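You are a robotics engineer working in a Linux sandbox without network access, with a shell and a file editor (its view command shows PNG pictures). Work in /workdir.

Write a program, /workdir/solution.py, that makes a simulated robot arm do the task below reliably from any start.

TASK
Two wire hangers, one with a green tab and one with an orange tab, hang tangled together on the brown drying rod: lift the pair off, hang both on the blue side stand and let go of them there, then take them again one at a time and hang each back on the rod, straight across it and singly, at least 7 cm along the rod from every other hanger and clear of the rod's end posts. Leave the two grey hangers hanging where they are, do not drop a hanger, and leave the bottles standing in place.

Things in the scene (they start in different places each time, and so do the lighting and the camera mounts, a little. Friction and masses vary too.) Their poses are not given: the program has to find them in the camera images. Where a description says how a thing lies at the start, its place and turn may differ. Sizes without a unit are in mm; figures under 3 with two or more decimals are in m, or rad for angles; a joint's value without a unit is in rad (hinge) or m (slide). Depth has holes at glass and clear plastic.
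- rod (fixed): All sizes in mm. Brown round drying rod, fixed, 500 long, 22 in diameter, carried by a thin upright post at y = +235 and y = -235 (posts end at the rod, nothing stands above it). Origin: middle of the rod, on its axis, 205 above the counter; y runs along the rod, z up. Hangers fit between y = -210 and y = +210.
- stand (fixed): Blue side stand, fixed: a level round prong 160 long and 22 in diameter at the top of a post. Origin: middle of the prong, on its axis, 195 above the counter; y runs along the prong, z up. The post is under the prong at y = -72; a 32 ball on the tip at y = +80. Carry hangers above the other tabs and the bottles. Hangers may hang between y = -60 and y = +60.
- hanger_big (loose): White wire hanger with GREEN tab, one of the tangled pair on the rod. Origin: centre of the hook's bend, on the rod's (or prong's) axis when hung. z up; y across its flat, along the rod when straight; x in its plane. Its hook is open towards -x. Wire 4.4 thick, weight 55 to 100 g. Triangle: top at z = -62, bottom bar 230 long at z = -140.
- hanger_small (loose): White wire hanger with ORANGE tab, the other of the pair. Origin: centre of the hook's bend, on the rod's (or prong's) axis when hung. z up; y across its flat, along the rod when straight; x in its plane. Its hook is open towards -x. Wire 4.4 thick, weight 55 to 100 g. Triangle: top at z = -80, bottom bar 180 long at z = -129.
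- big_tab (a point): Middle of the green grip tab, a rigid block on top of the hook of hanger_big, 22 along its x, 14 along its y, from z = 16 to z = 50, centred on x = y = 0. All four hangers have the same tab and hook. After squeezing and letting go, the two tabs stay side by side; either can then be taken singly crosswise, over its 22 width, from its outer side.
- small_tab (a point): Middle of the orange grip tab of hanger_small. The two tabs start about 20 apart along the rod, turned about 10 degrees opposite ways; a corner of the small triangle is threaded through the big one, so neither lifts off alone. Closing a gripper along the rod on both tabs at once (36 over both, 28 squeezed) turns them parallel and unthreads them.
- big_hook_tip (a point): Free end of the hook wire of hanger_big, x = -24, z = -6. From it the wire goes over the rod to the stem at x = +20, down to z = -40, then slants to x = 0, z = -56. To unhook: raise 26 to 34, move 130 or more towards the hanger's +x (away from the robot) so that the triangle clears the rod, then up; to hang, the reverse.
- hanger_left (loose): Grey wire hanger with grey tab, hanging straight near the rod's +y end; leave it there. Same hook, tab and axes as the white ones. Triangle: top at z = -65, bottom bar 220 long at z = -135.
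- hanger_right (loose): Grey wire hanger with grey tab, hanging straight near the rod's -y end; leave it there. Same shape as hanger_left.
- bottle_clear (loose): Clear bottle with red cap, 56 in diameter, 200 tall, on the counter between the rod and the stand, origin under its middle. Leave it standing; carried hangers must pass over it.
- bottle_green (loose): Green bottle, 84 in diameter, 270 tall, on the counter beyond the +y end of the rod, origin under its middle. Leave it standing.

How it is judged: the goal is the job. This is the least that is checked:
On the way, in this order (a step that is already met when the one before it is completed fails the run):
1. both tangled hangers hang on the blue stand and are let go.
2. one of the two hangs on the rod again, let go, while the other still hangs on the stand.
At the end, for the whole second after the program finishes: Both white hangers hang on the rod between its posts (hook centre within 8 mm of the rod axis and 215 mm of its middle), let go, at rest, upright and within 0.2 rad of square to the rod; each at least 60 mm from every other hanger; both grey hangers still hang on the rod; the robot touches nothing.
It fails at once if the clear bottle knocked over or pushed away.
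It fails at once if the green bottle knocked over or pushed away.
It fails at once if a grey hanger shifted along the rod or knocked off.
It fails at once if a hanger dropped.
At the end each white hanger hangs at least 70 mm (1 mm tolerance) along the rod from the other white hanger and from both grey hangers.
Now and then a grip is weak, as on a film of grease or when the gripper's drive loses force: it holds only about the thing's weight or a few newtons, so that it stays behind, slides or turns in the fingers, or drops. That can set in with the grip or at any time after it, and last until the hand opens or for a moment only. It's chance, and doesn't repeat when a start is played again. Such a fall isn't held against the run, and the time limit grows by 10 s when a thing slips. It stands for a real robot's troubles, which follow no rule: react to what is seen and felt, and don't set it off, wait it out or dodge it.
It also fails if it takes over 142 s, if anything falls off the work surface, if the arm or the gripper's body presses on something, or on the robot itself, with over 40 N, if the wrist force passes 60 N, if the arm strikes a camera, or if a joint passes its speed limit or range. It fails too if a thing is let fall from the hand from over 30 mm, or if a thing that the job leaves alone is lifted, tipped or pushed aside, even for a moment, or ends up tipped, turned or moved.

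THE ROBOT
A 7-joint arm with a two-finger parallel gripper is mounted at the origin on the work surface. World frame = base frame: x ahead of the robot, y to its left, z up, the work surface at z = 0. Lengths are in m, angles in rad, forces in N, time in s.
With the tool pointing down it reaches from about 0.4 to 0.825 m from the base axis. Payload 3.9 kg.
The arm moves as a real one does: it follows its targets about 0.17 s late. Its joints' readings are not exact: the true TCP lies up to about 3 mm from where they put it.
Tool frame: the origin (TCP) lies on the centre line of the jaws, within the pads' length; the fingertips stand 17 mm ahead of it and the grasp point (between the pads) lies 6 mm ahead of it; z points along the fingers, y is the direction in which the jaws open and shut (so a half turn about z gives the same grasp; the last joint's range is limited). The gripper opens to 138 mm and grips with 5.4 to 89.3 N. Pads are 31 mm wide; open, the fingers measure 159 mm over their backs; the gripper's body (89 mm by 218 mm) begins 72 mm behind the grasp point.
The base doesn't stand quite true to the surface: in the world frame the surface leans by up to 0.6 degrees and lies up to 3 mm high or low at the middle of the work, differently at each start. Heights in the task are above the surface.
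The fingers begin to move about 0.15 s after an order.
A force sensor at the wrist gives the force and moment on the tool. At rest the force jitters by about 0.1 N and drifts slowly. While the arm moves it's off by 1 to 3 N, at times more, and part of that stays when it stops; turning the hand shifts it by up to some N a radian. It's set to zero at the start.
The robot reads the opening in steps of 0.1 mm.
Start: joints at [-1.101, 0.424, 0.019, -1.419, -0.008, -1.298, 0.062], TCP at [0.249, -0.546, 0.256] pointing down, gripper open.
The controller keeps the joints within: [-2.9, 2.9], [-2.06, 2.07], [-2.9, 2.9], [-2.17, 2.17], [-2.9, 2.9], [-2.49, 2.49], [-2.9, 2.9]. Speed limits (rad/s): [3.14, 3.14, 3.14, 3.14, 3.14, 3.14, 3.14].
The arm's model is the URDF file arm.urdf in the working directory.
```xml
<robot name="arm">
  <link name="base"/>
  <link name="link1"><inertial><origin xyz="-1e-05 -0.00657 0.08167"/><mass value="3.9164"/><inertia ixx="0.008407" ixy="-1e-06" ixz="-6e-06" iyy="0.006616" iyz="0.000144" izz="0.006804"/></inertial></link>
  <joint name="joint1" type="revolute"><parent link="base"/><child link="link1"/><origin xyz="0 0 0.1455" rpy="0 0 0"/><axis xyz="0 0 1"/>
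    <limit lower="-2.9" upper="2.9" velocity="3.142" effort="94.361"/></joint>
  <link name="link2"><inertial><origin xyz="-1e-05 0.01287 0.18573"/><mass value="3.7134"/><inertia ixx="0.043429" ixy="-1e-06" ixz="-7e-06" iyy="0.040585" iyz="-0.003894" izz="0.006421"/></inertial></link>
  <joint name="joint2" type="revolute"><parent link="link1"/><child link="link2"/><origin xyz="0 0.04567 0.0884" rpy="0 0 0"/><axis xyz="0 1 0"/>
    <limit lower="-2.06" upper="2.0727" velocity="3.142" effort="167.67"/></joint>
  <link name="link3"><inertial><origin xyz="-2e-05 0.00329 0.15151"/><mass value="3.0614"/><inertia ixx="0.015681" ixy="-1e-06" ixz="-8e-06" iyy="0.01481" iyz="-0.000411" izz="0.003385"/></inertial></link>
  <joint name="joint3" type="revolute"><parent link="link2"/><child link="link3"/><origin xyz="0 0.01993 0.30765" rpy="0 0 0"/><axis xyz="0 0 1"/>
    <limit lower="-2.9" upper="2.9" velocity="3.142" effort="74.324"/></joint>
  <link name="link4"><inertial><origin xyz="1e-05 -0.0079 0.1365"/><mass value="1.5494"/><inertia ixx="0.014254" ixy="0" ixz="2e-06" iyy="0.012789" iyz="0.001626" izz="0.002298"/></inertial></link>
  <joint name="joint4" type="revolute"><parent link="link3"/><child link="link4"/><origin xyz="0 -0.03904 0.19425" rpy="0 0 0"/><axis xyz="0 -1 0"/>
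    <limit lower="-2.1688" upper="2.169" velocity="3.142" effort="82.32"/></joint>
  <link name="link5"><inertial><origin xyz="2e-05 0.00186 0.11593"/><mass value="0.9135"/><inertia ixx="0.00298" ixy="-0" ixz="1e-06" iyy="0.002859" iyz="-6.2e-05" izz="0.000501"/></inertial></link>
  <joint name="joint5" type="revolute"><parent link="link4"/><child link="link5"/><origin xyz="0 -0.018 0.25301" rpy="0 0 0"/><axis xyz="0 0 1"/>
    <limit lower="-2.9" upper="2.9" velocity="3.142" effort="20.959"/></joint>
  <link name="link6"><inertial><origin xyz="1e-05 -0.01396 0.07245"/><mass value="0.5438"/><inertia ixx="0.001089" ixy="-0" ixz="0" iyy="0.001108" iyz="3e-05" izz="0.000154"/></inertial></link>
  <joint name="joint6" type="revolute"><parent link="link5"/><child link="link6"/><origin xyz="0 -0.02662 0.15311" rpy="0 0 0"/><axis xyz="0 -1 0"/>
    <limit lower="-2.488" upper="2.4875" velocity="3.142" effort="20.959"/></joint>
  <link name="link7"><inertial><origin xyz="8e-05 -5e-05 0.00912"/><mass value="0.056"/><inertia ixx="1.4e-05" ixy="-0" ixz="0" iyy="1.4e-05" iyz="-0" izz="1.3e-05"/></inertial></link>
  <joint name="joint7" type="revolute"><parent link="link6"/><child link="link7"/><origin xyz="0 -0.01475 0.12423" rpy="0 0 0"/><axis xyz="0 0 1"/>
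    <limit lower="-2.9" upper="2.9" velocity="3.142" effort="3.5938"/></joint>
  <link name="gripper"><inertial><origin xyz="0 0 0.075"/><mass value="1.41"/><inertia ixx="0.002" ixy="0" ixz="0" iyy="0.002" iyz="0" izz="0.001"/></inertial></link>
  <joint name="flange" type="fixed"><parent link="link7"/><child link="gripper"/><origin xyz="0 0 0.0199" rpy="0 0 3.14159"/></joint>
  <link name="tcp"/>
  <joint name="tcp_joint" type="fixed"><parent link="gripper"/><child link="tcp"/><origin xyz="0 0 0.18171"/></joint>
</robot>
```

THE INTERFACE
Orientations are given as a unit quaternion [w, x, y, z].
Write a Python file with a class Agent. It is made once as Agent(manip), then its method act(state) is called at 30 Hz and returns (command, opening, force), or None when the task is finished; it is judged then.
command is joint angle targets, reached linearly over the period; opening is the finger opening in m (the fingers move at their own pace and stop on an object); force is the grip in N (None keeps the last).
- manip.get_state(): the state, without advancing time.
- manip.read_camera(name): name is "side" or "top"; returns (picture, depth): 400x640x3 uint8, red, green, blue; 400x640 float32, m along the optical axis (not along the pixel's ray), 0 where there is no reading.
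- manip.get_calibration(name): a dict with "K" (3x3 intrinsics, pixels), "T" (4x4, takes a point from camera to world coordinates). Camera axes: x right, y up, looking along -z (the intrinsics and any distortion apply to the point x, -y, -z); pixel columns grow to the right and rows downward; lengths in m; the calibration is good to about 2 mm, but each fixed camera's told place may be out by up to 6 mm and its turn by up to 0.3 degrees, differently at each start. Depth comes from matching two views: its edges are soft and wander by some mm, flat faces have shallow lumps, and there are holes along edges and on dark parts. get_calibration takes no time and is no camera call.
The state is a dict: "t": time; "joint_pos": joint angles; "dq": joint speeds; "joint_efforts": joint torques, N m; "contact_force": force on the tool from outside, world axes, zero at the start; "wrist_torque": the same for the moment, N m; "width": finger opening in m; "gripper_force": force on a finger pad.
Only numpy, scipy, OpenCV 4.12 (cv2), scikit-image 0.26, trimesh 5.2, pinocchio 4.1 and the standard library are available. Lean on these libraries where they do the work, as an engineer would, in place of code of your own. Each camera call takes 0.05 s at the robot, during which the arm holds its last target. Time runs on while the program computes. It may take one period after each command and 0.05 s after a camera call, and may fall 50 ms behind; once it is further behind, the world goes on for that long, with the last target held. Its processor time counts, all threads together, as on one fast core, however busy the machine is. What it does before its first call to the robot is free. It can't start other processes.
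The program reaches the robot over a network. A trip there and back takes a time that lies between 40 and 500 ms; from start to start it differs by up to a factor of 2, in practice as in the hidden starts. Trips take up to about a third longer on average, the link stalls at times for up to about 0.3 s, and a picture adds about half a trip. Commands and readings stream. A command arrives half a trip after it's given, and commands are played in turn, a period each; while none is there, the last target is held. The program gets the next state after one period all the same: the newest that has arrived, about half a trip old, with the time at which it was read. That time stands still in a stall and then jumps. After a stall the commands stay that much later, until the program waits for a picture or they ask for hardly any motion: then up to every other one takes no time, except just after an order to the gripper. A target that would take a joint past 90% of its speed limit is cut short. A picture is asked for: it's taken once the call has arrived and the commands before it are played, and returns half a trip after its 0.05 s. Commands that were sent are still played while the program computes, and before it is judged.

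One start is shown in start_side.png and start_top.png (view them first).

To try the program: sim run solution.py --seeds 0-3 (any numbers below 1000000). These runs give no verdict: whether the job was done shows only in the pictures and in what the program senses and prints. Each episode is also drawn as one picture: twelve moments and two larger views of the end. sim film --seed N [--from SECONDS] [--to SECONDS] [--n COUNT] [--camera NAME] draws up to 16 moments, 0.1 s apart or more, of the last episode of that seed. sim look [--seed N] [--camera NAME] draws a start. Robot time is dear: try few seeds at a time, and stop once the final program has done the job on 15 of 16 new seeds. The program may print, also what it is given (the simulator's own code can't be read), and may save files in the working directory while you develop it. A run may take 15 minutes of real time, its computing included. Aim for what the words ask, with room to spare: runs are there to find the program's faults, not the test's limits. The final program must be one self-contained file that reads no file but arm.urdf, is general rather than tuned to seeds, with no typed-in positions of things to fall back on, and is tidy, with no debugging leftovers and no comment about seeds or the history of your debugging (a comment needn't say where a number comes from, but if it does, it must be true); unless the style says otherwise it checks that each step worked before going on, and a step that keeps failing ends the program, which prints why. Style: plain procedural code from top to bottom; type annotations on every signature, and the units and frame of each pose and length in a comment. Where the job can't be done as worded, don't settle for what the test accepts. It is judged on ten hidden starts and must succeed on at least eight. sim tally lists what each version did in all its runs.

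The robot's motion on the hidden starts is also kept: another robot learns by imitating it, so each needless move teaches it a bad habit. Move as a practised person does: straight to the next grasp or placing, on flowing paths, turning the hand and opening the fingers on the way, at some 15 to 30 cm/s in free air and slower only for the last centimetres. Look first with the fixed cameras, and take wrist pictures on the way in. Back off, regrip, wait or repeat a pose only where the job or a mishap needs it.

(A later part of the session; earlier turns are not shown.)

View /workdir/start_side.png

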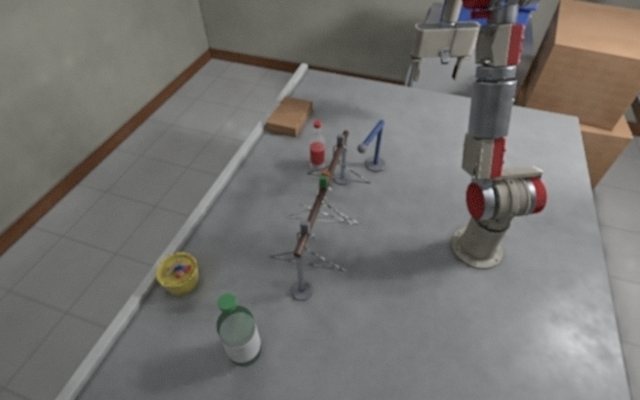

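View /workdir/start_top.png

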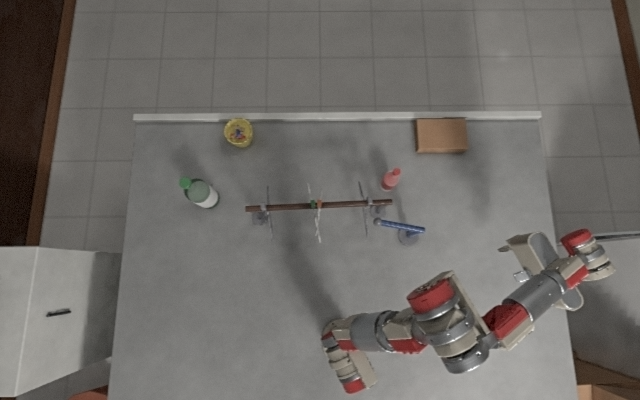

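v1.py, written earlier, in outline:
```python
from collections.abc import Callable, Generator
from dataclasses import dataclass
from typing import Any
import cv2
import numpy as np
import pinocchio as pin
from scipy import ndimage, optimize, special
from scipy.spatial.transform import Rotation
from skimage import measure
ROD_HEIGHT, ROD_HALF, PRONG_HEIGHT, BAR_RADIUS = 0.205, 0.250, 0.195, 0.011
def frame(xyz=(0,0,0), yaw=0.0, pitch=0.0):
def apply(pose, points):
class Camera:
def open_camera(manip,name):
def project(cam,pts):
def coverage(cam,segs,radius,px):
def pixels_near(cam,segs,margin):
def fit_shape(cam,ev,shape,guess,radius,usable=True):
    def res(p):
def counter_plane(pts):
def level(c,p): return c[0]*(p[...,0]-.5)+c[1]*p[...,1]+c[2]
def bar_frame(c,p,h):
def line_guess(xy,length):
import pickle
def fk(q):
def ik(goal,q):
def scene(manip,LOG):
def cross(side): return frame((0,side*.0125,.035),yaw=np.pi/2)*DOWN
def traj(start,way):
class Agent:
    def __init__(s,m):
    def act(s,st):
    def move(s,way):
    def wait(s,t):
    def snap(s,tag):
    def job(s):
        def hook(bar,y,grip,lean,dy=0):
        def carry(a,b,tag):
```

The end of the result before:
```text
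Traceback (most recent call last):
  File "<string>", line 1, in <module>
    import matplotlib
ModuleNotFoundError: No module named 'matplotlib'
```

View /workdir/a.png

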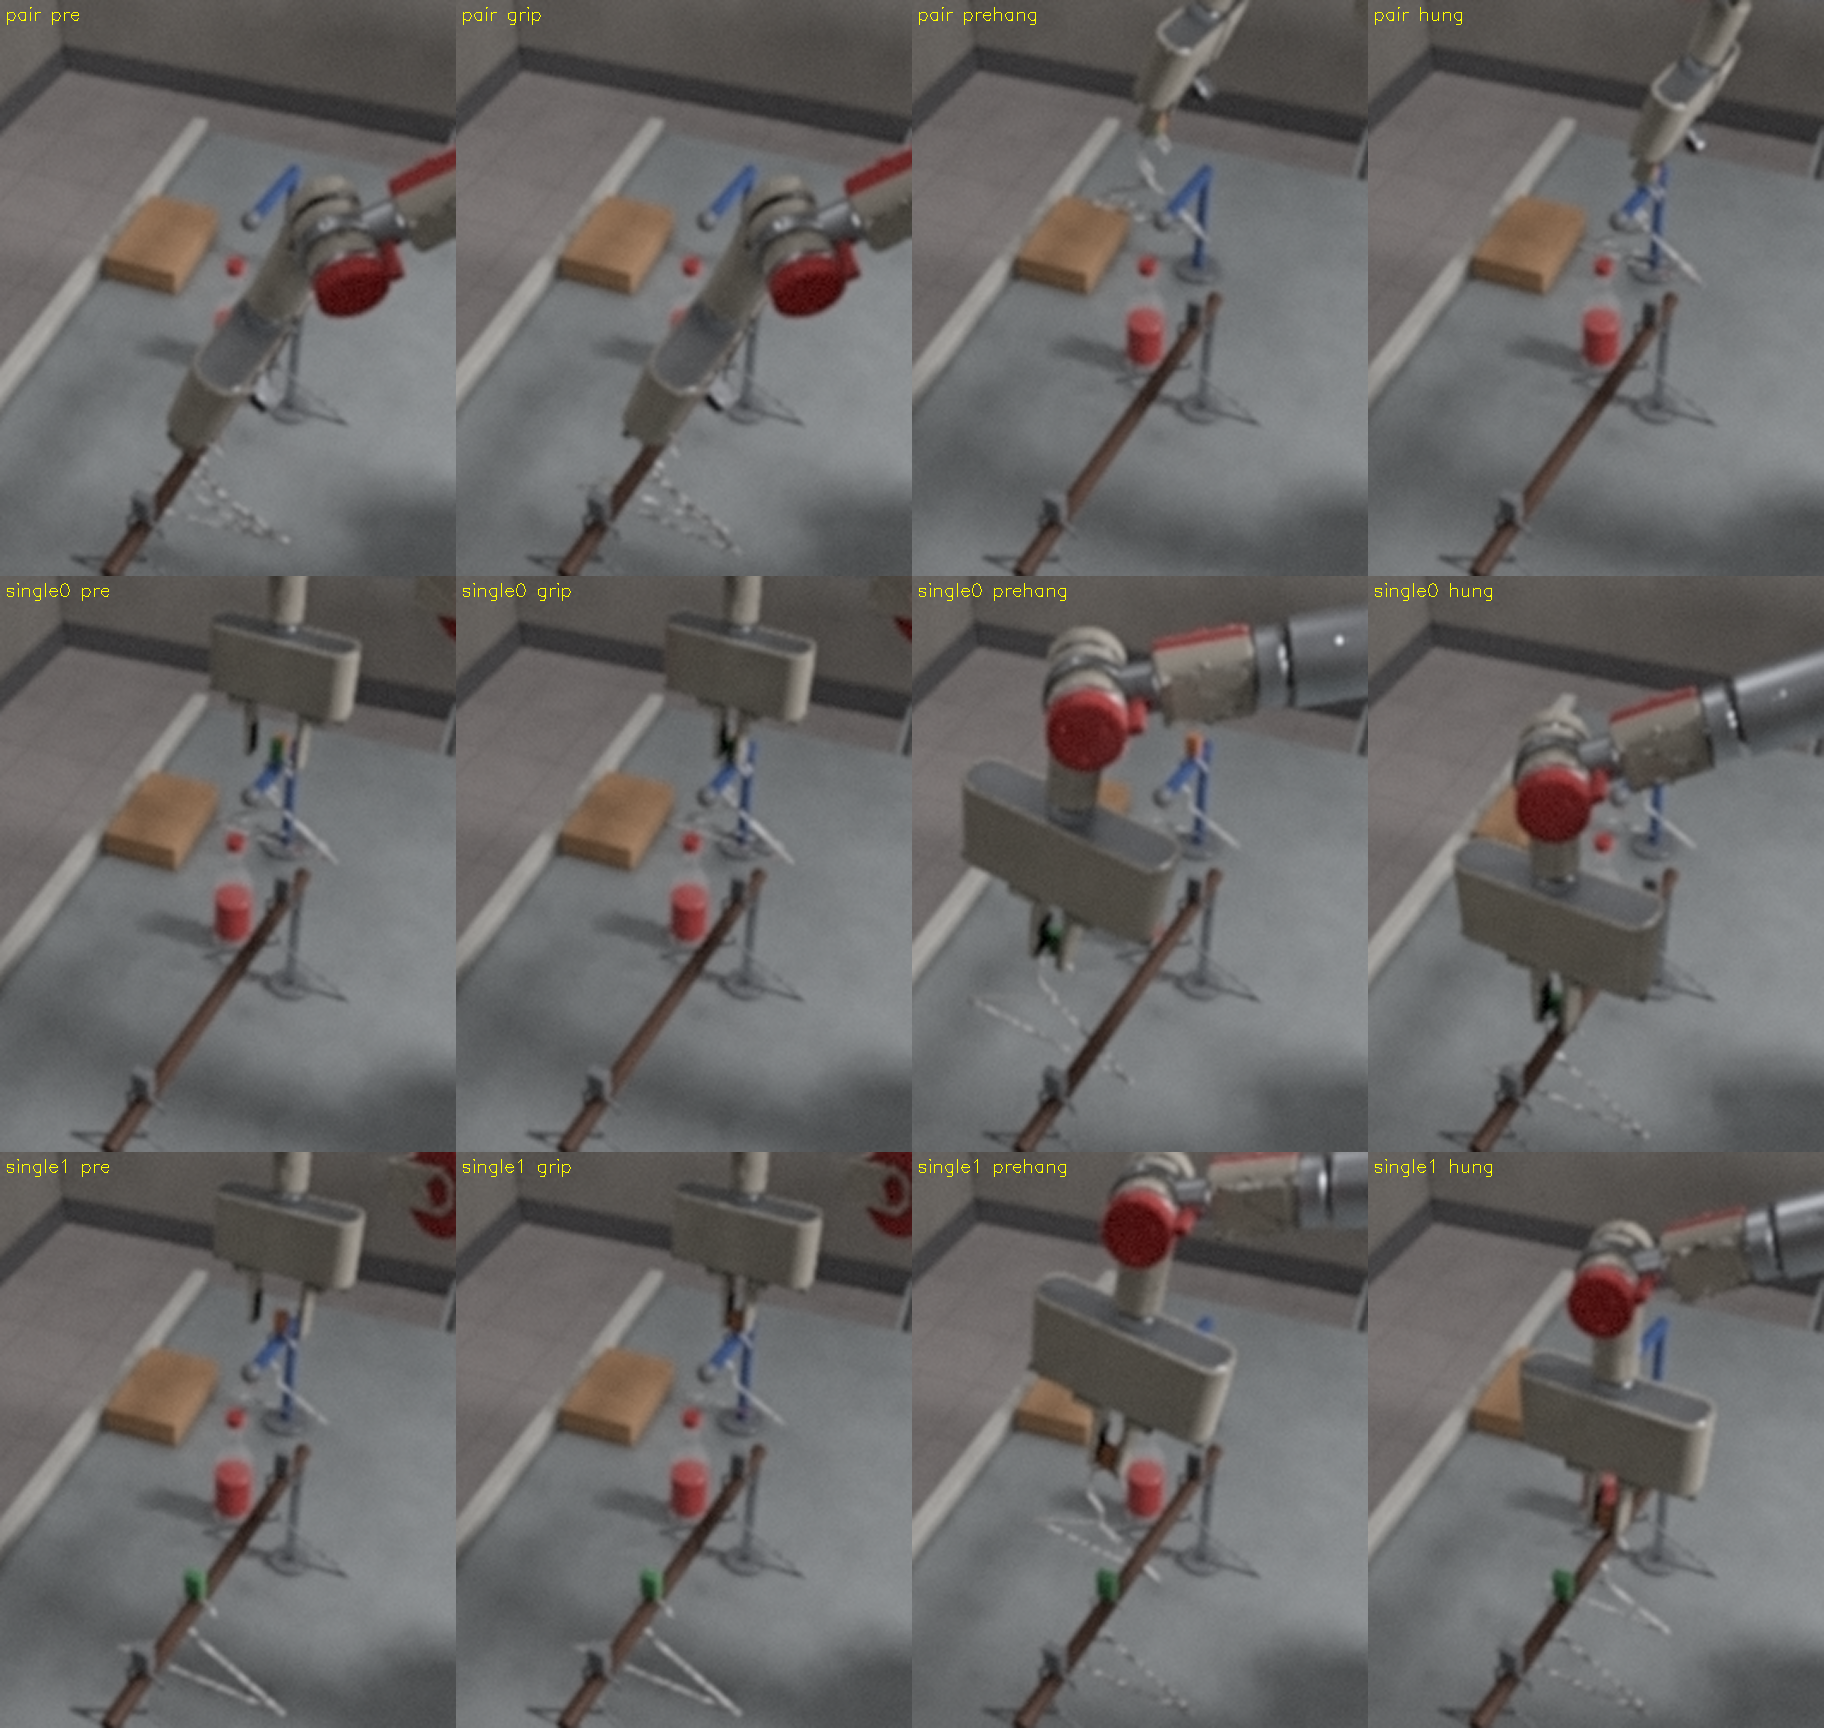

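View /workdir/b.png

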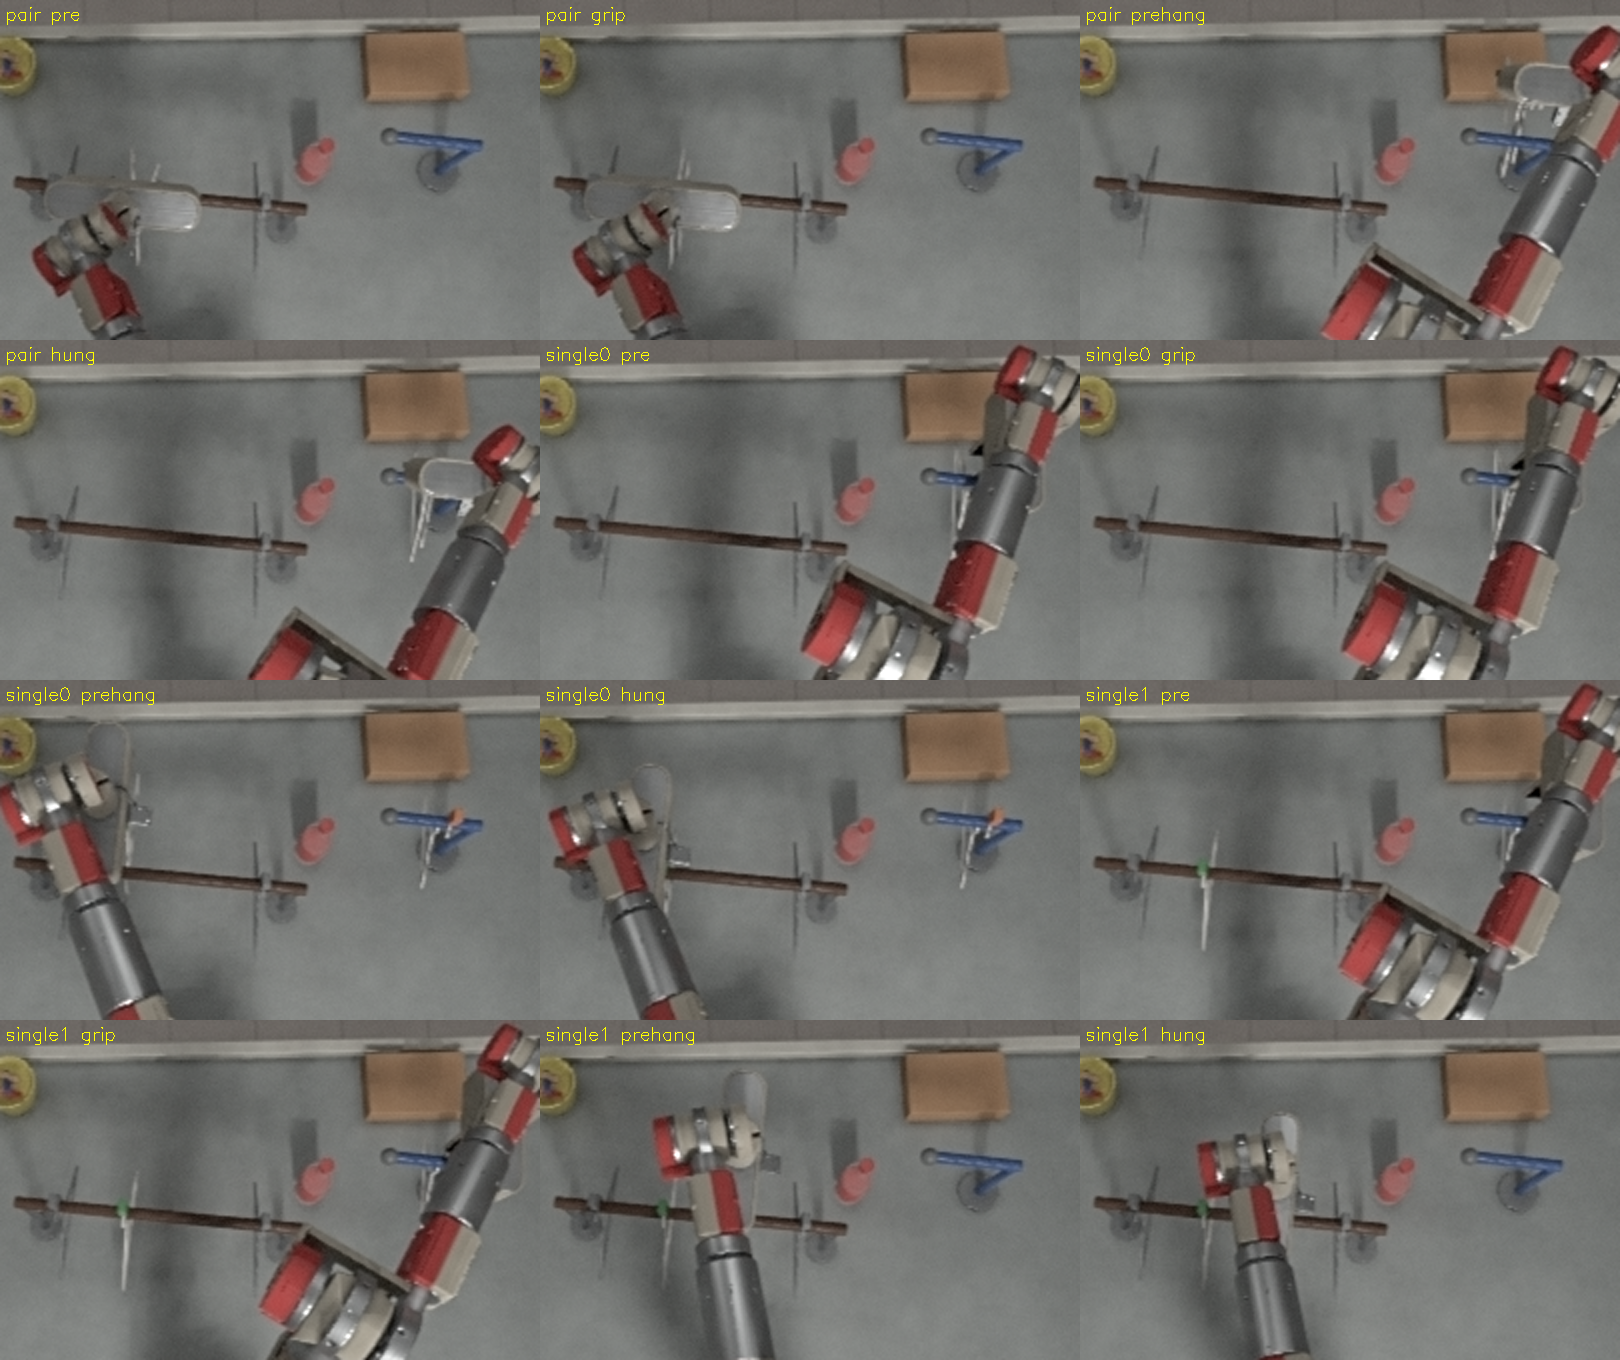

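```bash
cd /workdir; cat > l.py <<'E'
import pickle,numpy as np,sys
from v1 import fk
np.set_printoptions(precision=1,suppress=True,linewidth=200)
L=pickle.load(open(sys.argv[1],'rb'))
a,b,k=float(sys.argv[2]),float(sys.argv[3]),int(sys.argv[4])
for i,(tag,st,q,o) in enumerate(L['log']):
    if a<=st['t']<=b and i%k==0:
        print(tag,'%.2f'%st['t'],fk(q).translation*1e3,fk(st['joint_pos']).translation*1e3,st['contact_force'],st['wrist_torque']*100,o,'%.1f %.1f'%(st['width']*1e3,st['gripper_force']))
E
python l.py data/r_2589015.pkl 3.5 25.5 3
```

```text
approach 3.55 [473.7  65.4 338.3] [413.3 -97.7 343.7] [-1.7 -1.9 -2.3] [ 7.7 36.7  2. ] 0.07 70.0 0.0
approach 3.67 [483.9  93.4 338. ] [426.1 -62.9 343.5] [-4.  -1.7 -1. ] [ 7.3 38.8  2.5] 0.07 70.0 0.0
approach 3.77 [492.6 117.5 335. ] [435.1 -37.2 344.7] [-2.7 -1.3 -0.1] [ 5.7 44.2  1.2] 0.07 70.0 0.0
approach 3.87 [497.7 131.6 324.9] [444.7  -9.  344.5] [-1.6 -0.3 -1.4] [ 5.8 43.7  1.1] 0.07 70.0 0.0
approach 3.94 [499.2 135.6 307.8] [451.1  12.4 342.9] [-3.4  0.1 -2.2] [ 5.2 42.9  1.6] 0.07 70.0 0.0
approach 4.11 [499.3 135.8 289.7] [466.   60.7 340. ] [-2.1 -0.7 -0.1] [12.3 46.5  4.4] 0.07 70.0 0.0
approach 4.17 [499.3 135.8 275.7] [471.9  76.2 339.8] [-3.3 -3.5 -0.7] [ 4.2 50.2  1.3] 0.07 70.0 0.0
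approach 4.31 [499.3 135.8 266. ] [484.6 110.6 335.8] [-2.8 -0.9 -0.4] [ 2.4 44.9  1.6] 0.07 70.0 0.0
approach 4.41 [499.3 135.8 258.1] [491.8 129.3 329.2] [-4.6  1.9  0.3] [17.8 50.8  6.8] 0.07 70.0 0.0
approach 4.48 [499.3 135.8 251.8] [495.8 135.4 320.6] [-3.   0.4 -0.8] [ 9.2 46.4  6. ] 0.07 70.0 0.0
approach 4.59 [499.3 135.8 248.6] [496.5 137.8 302.4] [-2.8 -1.2 -2.4] [ 0.9 55.   1.8] 0.07 70.0 0.0
approach 4.70 [499.3 135.8 248. ] [497.  138.5 287.4] [-3.8 -2.4 -1.3] [ 1.3 56.7  1.3] 0.07 70.0 0.0
approach 4.81 [499.3 135.8 247.9] [498.2 138.3 275.1] [-3.5 -2.  -1.5] [ 3.6 53.6  0.2] 0.07 70.0 0.0
approach 4.88 [499.3 135.8 247.9] [498.4 137.4 266.8] [-3.  -2.2 -0.9] [ 1.2 55.   0.9] 0.07 70.0 0.0
approach 5.00 [499.3 135.8 247.9] [498.8 136.6 256.6] [-2.8 -1.8 -1.6] [ 1.3 56.   1.2] 0.07 70.0 0.0
close 5.09 [499.3 135.8 247.9] [498.9 136.2 251.8] [-3.8 -1.2 -2.2] [ 0.8 57.1  0.9] 0 70.0 0.0
close 6.08 [499.3 135.8 247.9] [499.3 135.8 247.9] [-3.5 -1.2 -1.1] [ 1.3 53.8  0.3] 0 70.0 0.0
close 6.21 [499.3 135.8 247.9] [499.3 135.8 247.9] [-3.5 -1.2 -1.2] [ 1.4 54.1  1.5] 0 70.0 0.0
close 6.31 [499.3 135.8 247.9] [499.3 135.8 247.9] [-3.6 -1.2 -1.2] [ 1.7 55.8  0.2] 0 70.0 0.0
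close 6.40 [499.3 135.8 247.9] [499.3 135.8 247.9] [-3.5 -1.3 -1.2] [ 0.5 53.8  1.8] 0 70.0 0.0
close 6.51 [499.3 135.8 247.9] [499.3 135.8 247.9] [-3.6 -1.3 -1.1] [ 0.7 55.7  0.1] 0 60.8 0.0
close 6.61 [499.3 135.8 247.9] [499.3 135.8 247.9] [-3.7 -1.2 -0.6] [ 1.4 52.8  1.2] 0 36.2 0.2
close 6.70 [499.3 135.8 247.9] [499.8 135.8 248.1] [-1.5 -0.9 -1.8] [ 9.  24.9  5.6] 0 27.9 25.0
close 6.76 [499.3 135.8 247.9] [499.8 135.6 248.1] [-2.5 -1.3 -1.7] [ 1.6 35.1  1.3] 0 27.9 25.0
close 6.91 [499.3 135.8 247.9] [499.8 135.6 248.1] [-2.8 -1.2 -1.6] [-1.9 35.9 -0.2] 0 27.9 25.0
close 7.01 [499.3 135.8 247.9] [499.8 135.6 248.1] [-2.7 -1.3 -1.5] [ 0.2 38.3  0.1] 0 27.9 25.0
close 7.10 [499.3 135.8 247.9] [499.8 135.6 248.1] [-2.7 -1.2 -1.6] [-0.8 35.9 -0.8] 0 27.9 25.0
close 7.18 [499.3 135.8 247.9] [499.8 135.6 248.1] [-2.8 -1.2 -1.5] [ 0.5 38.5  1.3] 0 27.9 25.0
close 7.29 [499.3 135.8 247.9] [499.8 135.6 248.1] [-2.8 -1.1 -1.6] [-1.3 37.9 -0.2] 0 27.9 25.0
close 7.36 [499.3 135.8 247.9] [499.8 135.6 248.1] [-2.7 -1.3 -1.6] [-1.  38.1 -0.6] 0 27.9 25.0
carry 7.49 [499.3 135.8 247.9] [499.8 135.6 248.1] [-2.7 -1.2 -1.5] [-0.5 37.8 -1. ] 0 27.9 25.0
carry 8.46 [499.3 135.8 248. ] [499.8 135.6 248.1] [-2.6 -1.2 -1.5] [-0.9 36.9 -0.4] 0 27.9 25.0
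carry 8.57 [499.3 135.8 249.3] [499.8 135.6 248.1] [-2.7 -1.3 -1.6] [ 1.  38.6 -0.5] 0 27.9 25.0
carry 8.68 [499.3 135.8 253.3] [499.8 135.6 248.1] [-2.7 -1.2 -1.6] [-0.5 37.2 -1.3] 0 27.9 25.0
carry 8.76 [499.3 135.8 259.6] [499.8 135.6 248.1] [-2.6 -1.2 -1.5] [-0.5 37.3  1.5] 0 27.9 25.0
carry 8.83 [499.5 135.7 266.6] [499.7 135.6 248.1] [-2.7 -0.9 -1.1] [ 7.2 32.7  2.3] 0 27.9 25.0
carry 8.97 [501.6 135.4 272.9] [499.7 135.5 248. ] [-1.8 -0.7  1.3] [16.8 -5.7  5.7] 0 27.9 25.0
carry 9.06 [508.1 134.6 277.9] [499.6 135.5 248. ] [-0.9 -1.2 -0.6] [  3.4 -17.8   3.7] 0 27.9 25.0
carry 9.18 [518.4 133.3 281.8] [497.1 133.3 250. ] [-2.9 -2.3 -0.7] [-15.1  38.6  -3.6] 0 27.9 25.0
carry 9.27 [530.6 131.8 287. ] [496.1 132.7 252.3] [-3.6 -1.8 -3.8] [-0.6 74.4  0.4] 0 27.9 25.0
carry 9.38 [544.3 130.2 296. ] [498.4 134.2 261.3] [-3.7 -1.7 -2. ] [ 1.2 62.8 -0.2] 0 27.9 25.0
carry 9.45 [559.6 128.3 309.2] [500.1 135.3 266.7] [-3.8 -1.4 -1.8] [-1.1 67.7  0.1] 0 27.9 25.0
carry 9.55 [576.1 126.2 326.1] [504.8 136.7 274.7] [-3.9 -0.4 -3.8] [12.8 76.6  3.2] 0 27.9 25.0
carry 9.67 [593.4 124.  345.7] [515.7 135.  282.7] [-3.2 -2.  -1.7] [-0.1 67.3  2.5] 0 27.9 25.0
carry 9.77 [610.2 121.9 366.4] [526.8 134.  287.6] [-3.6 -0.5 -3.3] [ 4.9 72.7  1.7] 0 27.9 25.0
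carry 9.88 [622.4 120.3 388.8] [541.  132.  296.3] [-4.4 -0.9 -3.3] [ 1.8 74.9  1.3] 0 27.9 25.0
carry 9.97 [627.6 119.7 413.8] [555.8 130.2 308.6] [-5.8 -0.1 -4. ] [ 3.7 76.6  2.7] 0 27.9 25.0
carry 10.07 [628.5 118.4 439.4] [572.  128.2 324.4] [-3.5  0.3 -3.9] [ 1.6 76.3  2.6] 0 27.9 25.0
carry 10.17 [629.7 110.3 458.5] [587.6 126.4 341.4] [-4.3  0.7 -3.8] [ 5.  76.3  0.2] 0 27.9 25.0
carry 10.27 [632.6  91.1 466.8] [603.9 124.3 361.5] [-4.6 -1.6 -4.1] [ 2.3 73.6  0.5] 0 27.9 25.0
carry 10.38 [636.5  64.7 468. ] [617.4 122.  385.1] [-2.6 -2.1 -4.4] [ 5.6 73.9  1.3] 0 27.9 25.0
carry 10.47 [640.7  37.  468. ] [624.3 119.6 409.5] [-1.8 -1.2 -2.7] [ 3.7 75.4  1.9] 0 27.9 25.0
carry 10.57 [644.8   9.3 468. ] [627.2 117.5 432.2] [-2.9 -2.  -2. ] [ 3.9 75.7  0.3] 0 27.9 25.0
carry 10.61 [649.  -18.4 468. ] [627.9 116.7 441.5] [-2.9 -2.3 -1.9] [ 3.6 74.1  1.7] 0 27.9 25.0
carry 10.72 [653.1 -46.1 468. ] [630.1 107.5 458.8] [-3.3 -0.   0.2] [24.3 77.7 10. ] 0 27.9 25.0
carry 10.86 [657.3 -73.8 468. ] [634.6  76.  467.2] [-4.5 -2.1 -2.9] [ 9.4 81.7  1.9] 0 27.9 25.0
carry 10.96 [ 661.4 -101.5  468. ] [638.4  49.3 468.4] [-1.6 -1.1 -3.6] [ 6.  81.5  0.7] 0 27.9 25.0
carry 11.06 [ 665.6 -129.1  468. ] [642.   21.8 468.5] [-2.5 -0.4 -2.7] [ 4.6 82.1  0.5] 0 27.9 25.0
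carry 11.16 [ 669.7 -156.8  468. ] [646.   -5.8 468.5] [-4.8  0.  -3.9] [ 5.8 82.4  2. ] 0 27.9 25.0
carry 11.28 [ 673.9 -184.5  468. ] [651.8 -40.2 468.8] [-4.6 -1.2 -2.6] [ 4.5 83.4  1.4] 0 27.9 25.0
carry 11.38 [ 678.  -212.2  468. ] [656.5 -67.8 469. ] [-3.6 -2.2 -3.3] [ 3.9 85.1  2. ] 0 27.9 25.0
carry 11.48 [ 682.2 -239.9  468. ] [660.7 -95.4 468.9] [-3.3 -1.1 -4.9] [ 5.1 82.1  0.8] 0 27.9 25.0
carry 11.55 [ 686.3 -267.6  468. ] [ 663.5 -113.8  468.9] [-4.  -1.6 -3.5] [ 5.9 81.6  1.7] 0 27.9 25.0
carry 11.68 [ 690.5 -295.3  468. ] [ 668.7 -148.8  469. ] [-3.4 -2.1 -1.7] [ 6.6 80.2  2. ] 0 27.9 25.0
carry 11.78 [ 694.6 -323.   468. ] [ 672.3 -178.2  469.1] [-3.7 -2.5 -2. ] [ 7.1 81.3  2.4] 0 27.9 25.0
carry 11.88 [ 698.8 -350.7  468. ] [ 675.9 -207.3  469.2] [-4.8 -3.  -3.6] [ 2.4 82.  -1. ] 0 27.9 25.0
carry 11.94 [ 702.9 -378.1  467.8] [ 678.7 -225.7  469.1] [-1.6 -2.1 -3.4] [ 4.5 82.2  1.2] 0 27.9 25.0
carry 12.07 [ 706.4 -401.2  463.3] [ 684.5 -262.1  469.1] [-2.6 -0.7 -3.7] [ 7.  83.   2.5] 0 27.9 25.0
carry 12.18 [ 708.3 -414.1  448.9] [ 688.7 -289.8  469.1] [-2.6 -1.3 -3.8] [ 6.4 82.7 -0.3] 0 27.9 25.0
carry 12.23 [ 708.8 -417.4  425.2] [ 691.2 -305.9  469.1] [-3.4 -1.  -2.4] [ 7.  81.5  0.9] 0 27.9 25.0
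carry 12.37 [ 708.2 -417.5  398.9] [ 697.  -342.6  469.2] [-3.3 -0.2 -4.7] [ 6.2 81.4  0.2] 0 27.9 25.0
carry 12.46 [ 704.1 -417.   375.6] [ 700.8 -367.7  468.7] [-4.4 -0.4 -1.1] [ 1.4 77.7 -1.4] 0 27.9 25.0
carry 12.53 [ 694.9 -415.7  357.1] [ 703.1 -387.3  466.1] [-3.   1.1 -0.8] [ 2.9 69.8 -1.1] 0 27.9 25.0
carry 12.66 [ 682.4 -414.   341.5] [ 700.  -416.2  451.9] [-5.8 -1.9 -3.8] [ 26.5 112.7   5. ] 0 27.9 25.0
carry 12.78 [ 669.4 -412.3  326.4] [ 701.1 -428.9  434.2] [-5.  -2.3  0.1] [ -9.9  79.4 -11.9] 0 27.9 25.0
carry 12.87 [ 657.3 -410.6  312.3] [ 707.5 -423.7  404.7] [-2.9 -2.7 -4.8] [-6.4 68.8 -4.1] 0 27.9 25.0
carry 12.94 [ 649.  -409.5  302.6] [ 708.5 -417.8  383.2] [-3.1 -2.5 -5.1] [-3.3 90.6 -7.3] 0 27.9 25.0
carry 13.07 [ 645.7 -409.1  298.8] [ 701.5 -412.9  357.9] [-1.3 -0.5 -3.2] [ 9.5 71.3  3.2] 0 27.9 25.0
carry 13.18 [ 645.3 -409.   298.3] [ 688.6 -414.3  341.6] [-3.  -1.2 -2.2] [ 5.1 75.   1.7] 0 27.9 25.0
carry 13.28 [ 645.3 -409.   298.3] [ 675.6 -413.8  326.7] [-4.3 -0.4 -4.5] [ 1.2 79.6 -0.6] 0 27.9 25.0
carry 13.34 [ 645.3 -409.   298.3] [ 667.6 -412.8  317.3] [-2.7 -1.7 -3.2] [ 4.5 80.7  1.4] 0 27.9 25.0
carry 13.47 [ 645.3 -409.   298.3] [ 655.3 -410.8  303. ] [-4.9 -0.5 -2.9] [ 5.5 82.5  1.2] 0 27.9 25.0
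hang 14.49 [ 645.3 -409.   298.3] [ 645.9 -408.1  298.4] [-3.5 -1.2 -2.7] [ 1.4 73.8 -0. ] 0 27.9 25.0
hang 14.57 [ 644.9 -409.   298. ] [ 645.5 -408.7  298.4] [-3.5 -1.5 -2.8] [ 4.3 72.1 -0.8] 0 27.9 25.0
hang 14.69 [ 642.2 -408.6  295.7] [ 645.2 -409.1  298.4] [-3.4 -1.2 -3. ] [ 4.6 73.2  0. ] 0 27.9 25.0
hang 14.80 [ 635.8 -407.8  290.4] [ 645.2 -409.2  298.4] [-3.4 -1.3 -3. ] [ 4.9 73.4  1.7] 0 27.9 25.0
hang 14.82 [ 627.  -406.6  283.1] [ 645.2 -409.2  298.4] [-3.4 -1.1 -2.9] [ 4.3 72.2  0.9] 0 27.9 25.0
hang 14.99 [ 618.1 -405.4  276.3] [ 644.1 -410.4  298. ] [-3.5 -1.4 -2.9] [ 3.  70.7  0.9] 0 27.9 25.0
hang 15.07 [ 609.8 -404.3  271.5] [ 642.8 -410.5  297.3] [-3.3 -1.3 -2.1] [ 0.9 65.8  0. ] 0 27.9 25.0
hang 15.18 [ 602.  -403.3  268.6] [ 639.  -408.8  293.6] [-2.7 -0.4 -2.5] [ 4.4 63.6  0.7] 0 27.9 25.0
hang 15.29 [ 594.4 -402.3  266.2] [ 631.8 -407.1  287.1] [-3.4 -0.8 -3.2] [ 1.8 67.7  0.5] 0 27.9 25.0
hang 15.39 [ 587.2 -401.4  263.8] [ 625.  -405.2  281. ] [-2.9 -2.2 -2.6] [ 5.1 69.9  1.5] 0 27.9 25.0
hang 15.48 [ 582.2 -400.7  260.6] [ 619.1 -403.8  276.4] [-3.5 -1.3 -2.1] [ 4.6 66.8  1.3] 0 27.9 25.0
hang 15.56 [ 580.2 -400.5  256.3] [ 613.3 -402.9  273. ] [-3.1 -1.9 -3.1] [ 5.9 66.4  3. ] 0 27.9 25.0
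hang 15.63 [ 579.9 -400.4  251.4] [ 606.9 -402.8  270.4] [-2.9 -1.6 -2.8] [ 3.9 67.1  0.6] 0 27.9 25.0
hang 15.78 [ 579.9 -400.4  246.4] [ 595.4 -402.7  267. ] [-3.4 -0.8 -2.8] [ 5.3 69.8 -0.6] 0 27.9 25.0
hang 15.86 [ 579.9 -400.3  241.5] [ 590.1 -402.1  265.2] [-3.  -0.9 -3.1] [ 4.6 67.5  2.3] 0 27.9 25.0
hang 15.96 [ 579.9 -400.3  237.5] [ 584.8 -401.4  262.3] [-3.5 -0.7 -3. ] [ 4.7 68.5  1.4] 0 27.9 25.0
hang 16.07 [ 579.9 -400.3  235.4] [ 580.9 -401.5  257.6] [-3.2 -1.4 -2.3] [ 3.5 67.1  1.6] 0 27.9 25.0
hang 16.19 [ 579.9 -400.3  234.9] [ 578.8 -402.1  252.9] [-3.3 -1.2 -3.1] [ 4.4 69.7  1.2] 0 27.9 25.0
hang 16.29 [ 579.9 -400.3  234.9] [ 578.3 -402.7  249.7] [-3.2 -2.  -2.7] [ 2.9 67.4 -0.2] 0 27.9 25.0
hang 16.34 [ 579.9 -400.3  234.9] [ 578.3 -402.4  248.2] [-3.3 -1.7 -2.7] [ 4.6 68.2 -0.2] 0 27.9 25.0
hang 16.48 [ 579.9 -400.3  234.9] [ 579.5 -401.1  243. ] [-2.9 -1.3 -3.2] [ 3.  64.1  1.1] 0 27.9 25.0
open 16.60 [ 579.9 -400.3  234.9] [ 579.9 -399.9  238.6] [-3.6 -1.3 -3. ] [ 3.7 66.4  1.5] 0.07 27.9 25.0
open 17.59 [ 579.9 -400.3  234.9] [ 580.7 -400.3  235.5] [-1.6 -1.4  0.3] [1.4 2.2 0.5] 0.07 27.9 25.0
open 17.70 [ 579.9 -400.3  234.9] [ 580.7 -400.3  235.4] [-1.5 -1.4  0.5] [ 1.2 -4.1  1.1] 0.07 27.9 25.0
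open 17.82 [ 579.9 -400.3  234.9] [ 580.7 -400.3  235.4] [-1.4 -1.4  0.7] [ 2.6 -7.9  1.2] 0.07 27.9 25.0
open 17.93 [ 579.9 -400.3  234.9] [ 580.7 -400.3  235.4] [-1.3 -1.2  0.8] [  4.5 -11.5   1. ] 0.07 27.9 25.0
open 18.03 [ 579.9 -400.3  234.9] [ 578.5 -400.6  233.6] [-3.8 -1.2 -1.5] [ 4.2 56.3  1. ] 0.07 44.7 0.0
open 18.12 [ 579.9 -400.3  234.9] [ 578.3 -401.   233.6] [-3.4 -1.2 -1. ] [ 0.1 55.2  0.4] 0.07 63.8 0.0
approach 18.18 [ 579.9 -400.3  234.9] [ 578.3 -400.8  233.5] [-3.6 -1.3 -1.3] [ 3.1 54.4  2.6] 0.07 68.4 0.0
approach 18.32 [ 579.9 -400.2  234.9] [ 578.5 -400.6  233.5] [-3.3 -1.2 -1.1] [ 2.6 52.3  0.2] 0.07 69.9 0.0
approach 18.38 [ 580.  -399.9  235.1] [ 578.6 -400.5  233.5] [-3.3 -1.  -1. ] [ 3.4 54.3  0.3] 0.07 70.0 0.0
approach 18.52 [ 580.2 -399.   235.5] [ 578.6 -400.5  233.5] [-3.3 -1.3 -1. ] [ 1.7 54.5  0.2] 0.07 70.0 0.0
approach 18.62 [ 580.6 -397.5  236.1] [ 578.5 -400.6  233.5] [-3.5 -1.3 -1.2] [ 1.9 54.5 -0. ] 0.07 70.0 0.0
approach 18.73 [ 580.9 -395.8  236.9] [ 578.6 -400.5  233.5] [-3.4 -1.2 -1. ] [ 1.8 51.9 -0.7] 0.07 70.0 0.0
approach 18.83 [ 581.3 -394.2  237.6] [ 578.4 -400.6  233.5] [-3.5 -0.9 -0.9] [-0.3 52.3 -1.9] 0.07 70.0 0.0
approach 18.93 [ 581.7 -392.5  238.4] [ 577.3 -398.5  232. ] [-2.6 -0.9 -1.4] [-1.7 48.6  1. ] 0.07 70.0 0.0
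approach 19.02 [ 582.1 -390.8  239.1] [ 576.  -396.4  230.1] [-4.5 -1.7 -1.9] [ 1.3 57.2 -0.7] 0.07 70.0 0.0
approach 19.11 [ 582.5 -389.1  239.9] [ 576.4 -395.7  230.9] [-4.8 -2.5 -1. ] [-5.2 50.3  0.1] 0.07 70.0 0.0
approach 19.23 [ 582.9 -387.5  240.6] [ 576.9 -394.1  231.6] [-5.6 -1.8  0. ] [-8.1 49.3  1.7] 0.07 70.0 0.0
approach 19.27 [ 583.3 -385.8  241.3] [ 577.1 -393.4  231.9] [-5.8 -2.7 -1.3] [-9.8 47.2  2. ] 0.07 70.0 0.0
approach 19.38 [ 583.7 -384.1  242.1] [ 577.6 -391.8  232.8] [-4.8 -3.8 -1.9] [-13.5  44.8   3. ] 0.07 70.0 0.0
approach 19.52 [ 584.1 -382.6  242.1] [ 577.9 -390.1  233.9] [-5.  -4.6 -0.9] [-18.5  37.8   4.5] 0.07 70.0 0.0
approach 19.62 [ 584.3 -381.6  239.8] [ 577.8 -389.2  234.7] [-4.9 -3.5 -0.9] [-20.3  34.8   5.8] 0.07 70.0 0.0
approach 19.73 [ 584.4 -381.2  236. ] [ 577.5 -388.8  235.5] [-5.7 -4.9 -0.7] [-21.9  31.2   3.7] 0.07 70.0 0.0
approach 19.79 [ 584.4 -381.2  233.8] [ 577.2 -388.5  236. ] [-5.  -5.3 -1.1] [-23.1  29.1   5.7] 0.07 70.0 0.0
approach 19.93 [ 584.4 -381.2  233.4] [ 576.9 -387.9  237. ] [-4.9 -6.6  0.2] [-24.5  21.7   5.8] 0.07 70.0 0.0
approach 20.02 [ 584.4 -381.2  233.4] [ 577.  -387.   237.2] [-4.3 -6.5 -1. ] [-24.9  18.7   7.7] 0.07 70.0 0.0
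approach 20.12 [ 584.4 -381.2  233.4] [ 578.2 -384.8  236. ] [-3.2 -7.7  0. ] [-23.   15.6  10. ] 0.07 70.0 0.0
approach 20.23 [ 584.4 -381.2  233.4] [ 580.9 -380.5  232.8] [-4.5 -7.  -0.3] [-23.9  12.    8.8] 0.07 70.0 0.0
close 20.32 [ 584.4 -381.2  233.4] [ 582.7 -377.2  230.9] [-2.3 -4.5 -0.7] [-0.5  3.5  8.5] 0 70.0 0.0
close 21.39 [ 584.4 -381.2  233.4] [ 585.5 -379.4  233.4] [-3.5 -6.5  0. ] [-17.2   9.4   9.3] 0 70.0 0.0
close 21.48 [ 584.4 -381.2  233.4] [ 585.1 -380.1  233.4] [-3.7 -7.   0. ] [-22.6  12.7   6.8] 0 70.0 0.0
close 21.57 [ 584.4 -381.2  233.4] [ 584.9 -380.5  233.4] [-3.6 -6.6 -0.2] [-21.9  10.8   6.4] 0 70.0 0.0
close 21.67 [ 584.4 -381.2  233.4] [ 584.6 -380.8  233.4] [-3.5 -6.7 -0.3] [-20.2  12.6   7.4] 0 70.0 0.0
close 21.81 [ 584.4 -381.2  233.4] [ 584.1 -381.5  233.4] [-3.5 -6.8 -0.2] [-20.9  12.8   6.7] 0 57.1 0.0
close 21.90 [ 584.4 -381.2  233.4] [ 584.1 -381.5  233.4] [-3.5 -6.7 -0.1] [-20.2  12.    7.5] 0 33.9 0.0
close 21.98 [ 584.4 -381.2  233.4] [ 583.5 -381.3  233.5] [-4.1 -6.2 -1.3] [-10.8  10.1   5.1] 0 21.8 25.0
close 22.09 [ 584.4 -381.2  233.4] [ 583.5 -381.6  233.4] [-4.1 -6.8  0.3] [-20.   24.3   6.5] 0 21.8 25.0
close 22.15 [ 584.4 -381.2  233.4] [ 583.5 -381.6  233.4] [-4.2 -6.7  0. ] [-19.5  24.3   6.9] 0 21.8 25.0
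close 22.15 [ 584.4 -381.2  233.4] [ 583.5 -381.6  233.4] [-4.2 -6.7  0. ] [-19.5  24.3   6.9] 0 21.8 25.0
close 22.40 [ 584.4 -381.2  233.4] [ 583.6 -381.6  233.4] [-4.7 -6.4  0.3] [-12.9  36.4   7.6] 0 21.8 25.0
close 22.50 [ 584.4 -381.2  233.4] [ 583.6 -381.6  233.4] [-4.6 -6.4  0.3] [-12.   36.4   5. ] 0 21.8 25.0
close 22.61 [ 584.4 -381.2  233.4] [ 583.6 -381.6  233.4] [-4.7 -6.4  0.3] [-12.2  36.2   7. ] 0 21.8 25.0
close 22.71 [ 584.4 -381.2  233.4] [ 583.6 -381.6  233.4] [-4.5 -6.4  0.3] [-12.9  36.7   4.7] 0 21.8 25.0
carry 22.81 [ 584.4 -381.2  233.4] [ 583.6 -381.6  233.4] [-4.7 -6.5  0.3] [-12.2  35.5   7.6] 0 21.8 25.0
carry 23.79 [ 584.4 -381.2  233.5] [ 583.6 -381.6  233.4] [-4.6 -6.4  0.3] [-13.4  35.1   5.6] 0 21.8 25.0
carry 23.91 [ 584.4 -381.   234.8] [ 583.6 -381.6  233.4] [-4.5 -6.5  0.3] [-13.6  35.3   5.8] 0 21.8 25.0
carry 23.99 [ 584.5 -380.4  238.7] [ 583.6 -381.6  233.4] [-4.6 -6.4  0.3] [-12.7  36.4   5.9] 0 21.8 25.0
carry 24.06 [ 584.7 -379.4  244.9] [ 583.6 -381.6  233.4] [-4.5 -6.2  0.3] [-11.2  33.6   7.2] 0 21.8 25.0
carry 24.06 [ 584.9 -378.4  251.8] [ 583.6 -381.6  233.4] [-4.5 -6.2  0.3] [-11.2  33.6   7.2] 0 21.8 25.0
carry 24.30 [ 587.  -377.1  258.2] [ 583.5 -382.7  233.6] [-4.2 -6.7 -0.5] [-15.4  31.8   6.3] 0 21.8 25.0
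carry 24.38 [ 593.2 -375.5  263.4] [ 584.1 -382.6  234.1] [-4.  -6.8 -0.4] [-20.9  20.5   6.8] 0 21.8 25.0
carry 24.50 [ 603.2 -373.6  267.6] [ 584.7 -382.1  234.5] [-3.9 -7.4 -0.8] [-22.7  17.3   7.7] 0 21.8 25.0
carry 24.62 [ 614.4 -372.1  273.6] [ 584.7 -380.9  236.4] [-3.5 -6.7 -0.8] [-17.8  12.3   7.8] 0 21.8 25.0
carry 24.72 [ 625.8 -372.1  284.5] [ 584.9 -380.1  239.7] [-4.6 -7.3 -1.3] [-18.   11.8   7.8] 0 21.8 25.0
carry 24.82 [ 636.5 -373.2  301.3] [ 585.1 -379.1  244.3] [-4.1 -7.1 -1.7] [-21.1  12.6   7.9] 0 21.8 25.0
carry 24.88 [ 645.5 -374.4  323.2] [ 585.6 -378.5  247.8] [-3.7 -6.5 -1.1] [-20.8  14.9   7.9] 0 21.8 25.0
carry 24.95 [ 653.2 -375.6  348.2] [ 587.1 -377.7  251.8] [-3.9 -6.7 -1.5] [-19.8  16.1   7.8] 0 21.8 25.0
carry 25.08 [ 660.  -376.6  374.2] [ 594.1 -376.4  262.4] [-3.6 -6.8 -2.3] [-20.7  19.    7.2] 0 21.8 25.0
carry 25.21 [ 664.9 -377.4  400.6] [ 605.7 -374.9  273.2] [-2.6 -8.5  0.5] [-22.3  16.2   8.4] 0 21.8 25.0
carry 25.32 [ 666.9 -377.7  427.3] [ 617.3 -371.5  280.2] [-4.6 -7.8 -1.7] [-15.3  27.2   6.3] 0 21.8 25.0
carry 25.41 [ 667.  -376.9  453.5] [ 629.4 -370.1  288. ] [-2.5 -4.8 -1.3] [-9.9  8.1  7.1] 0 21.8 25.0
```

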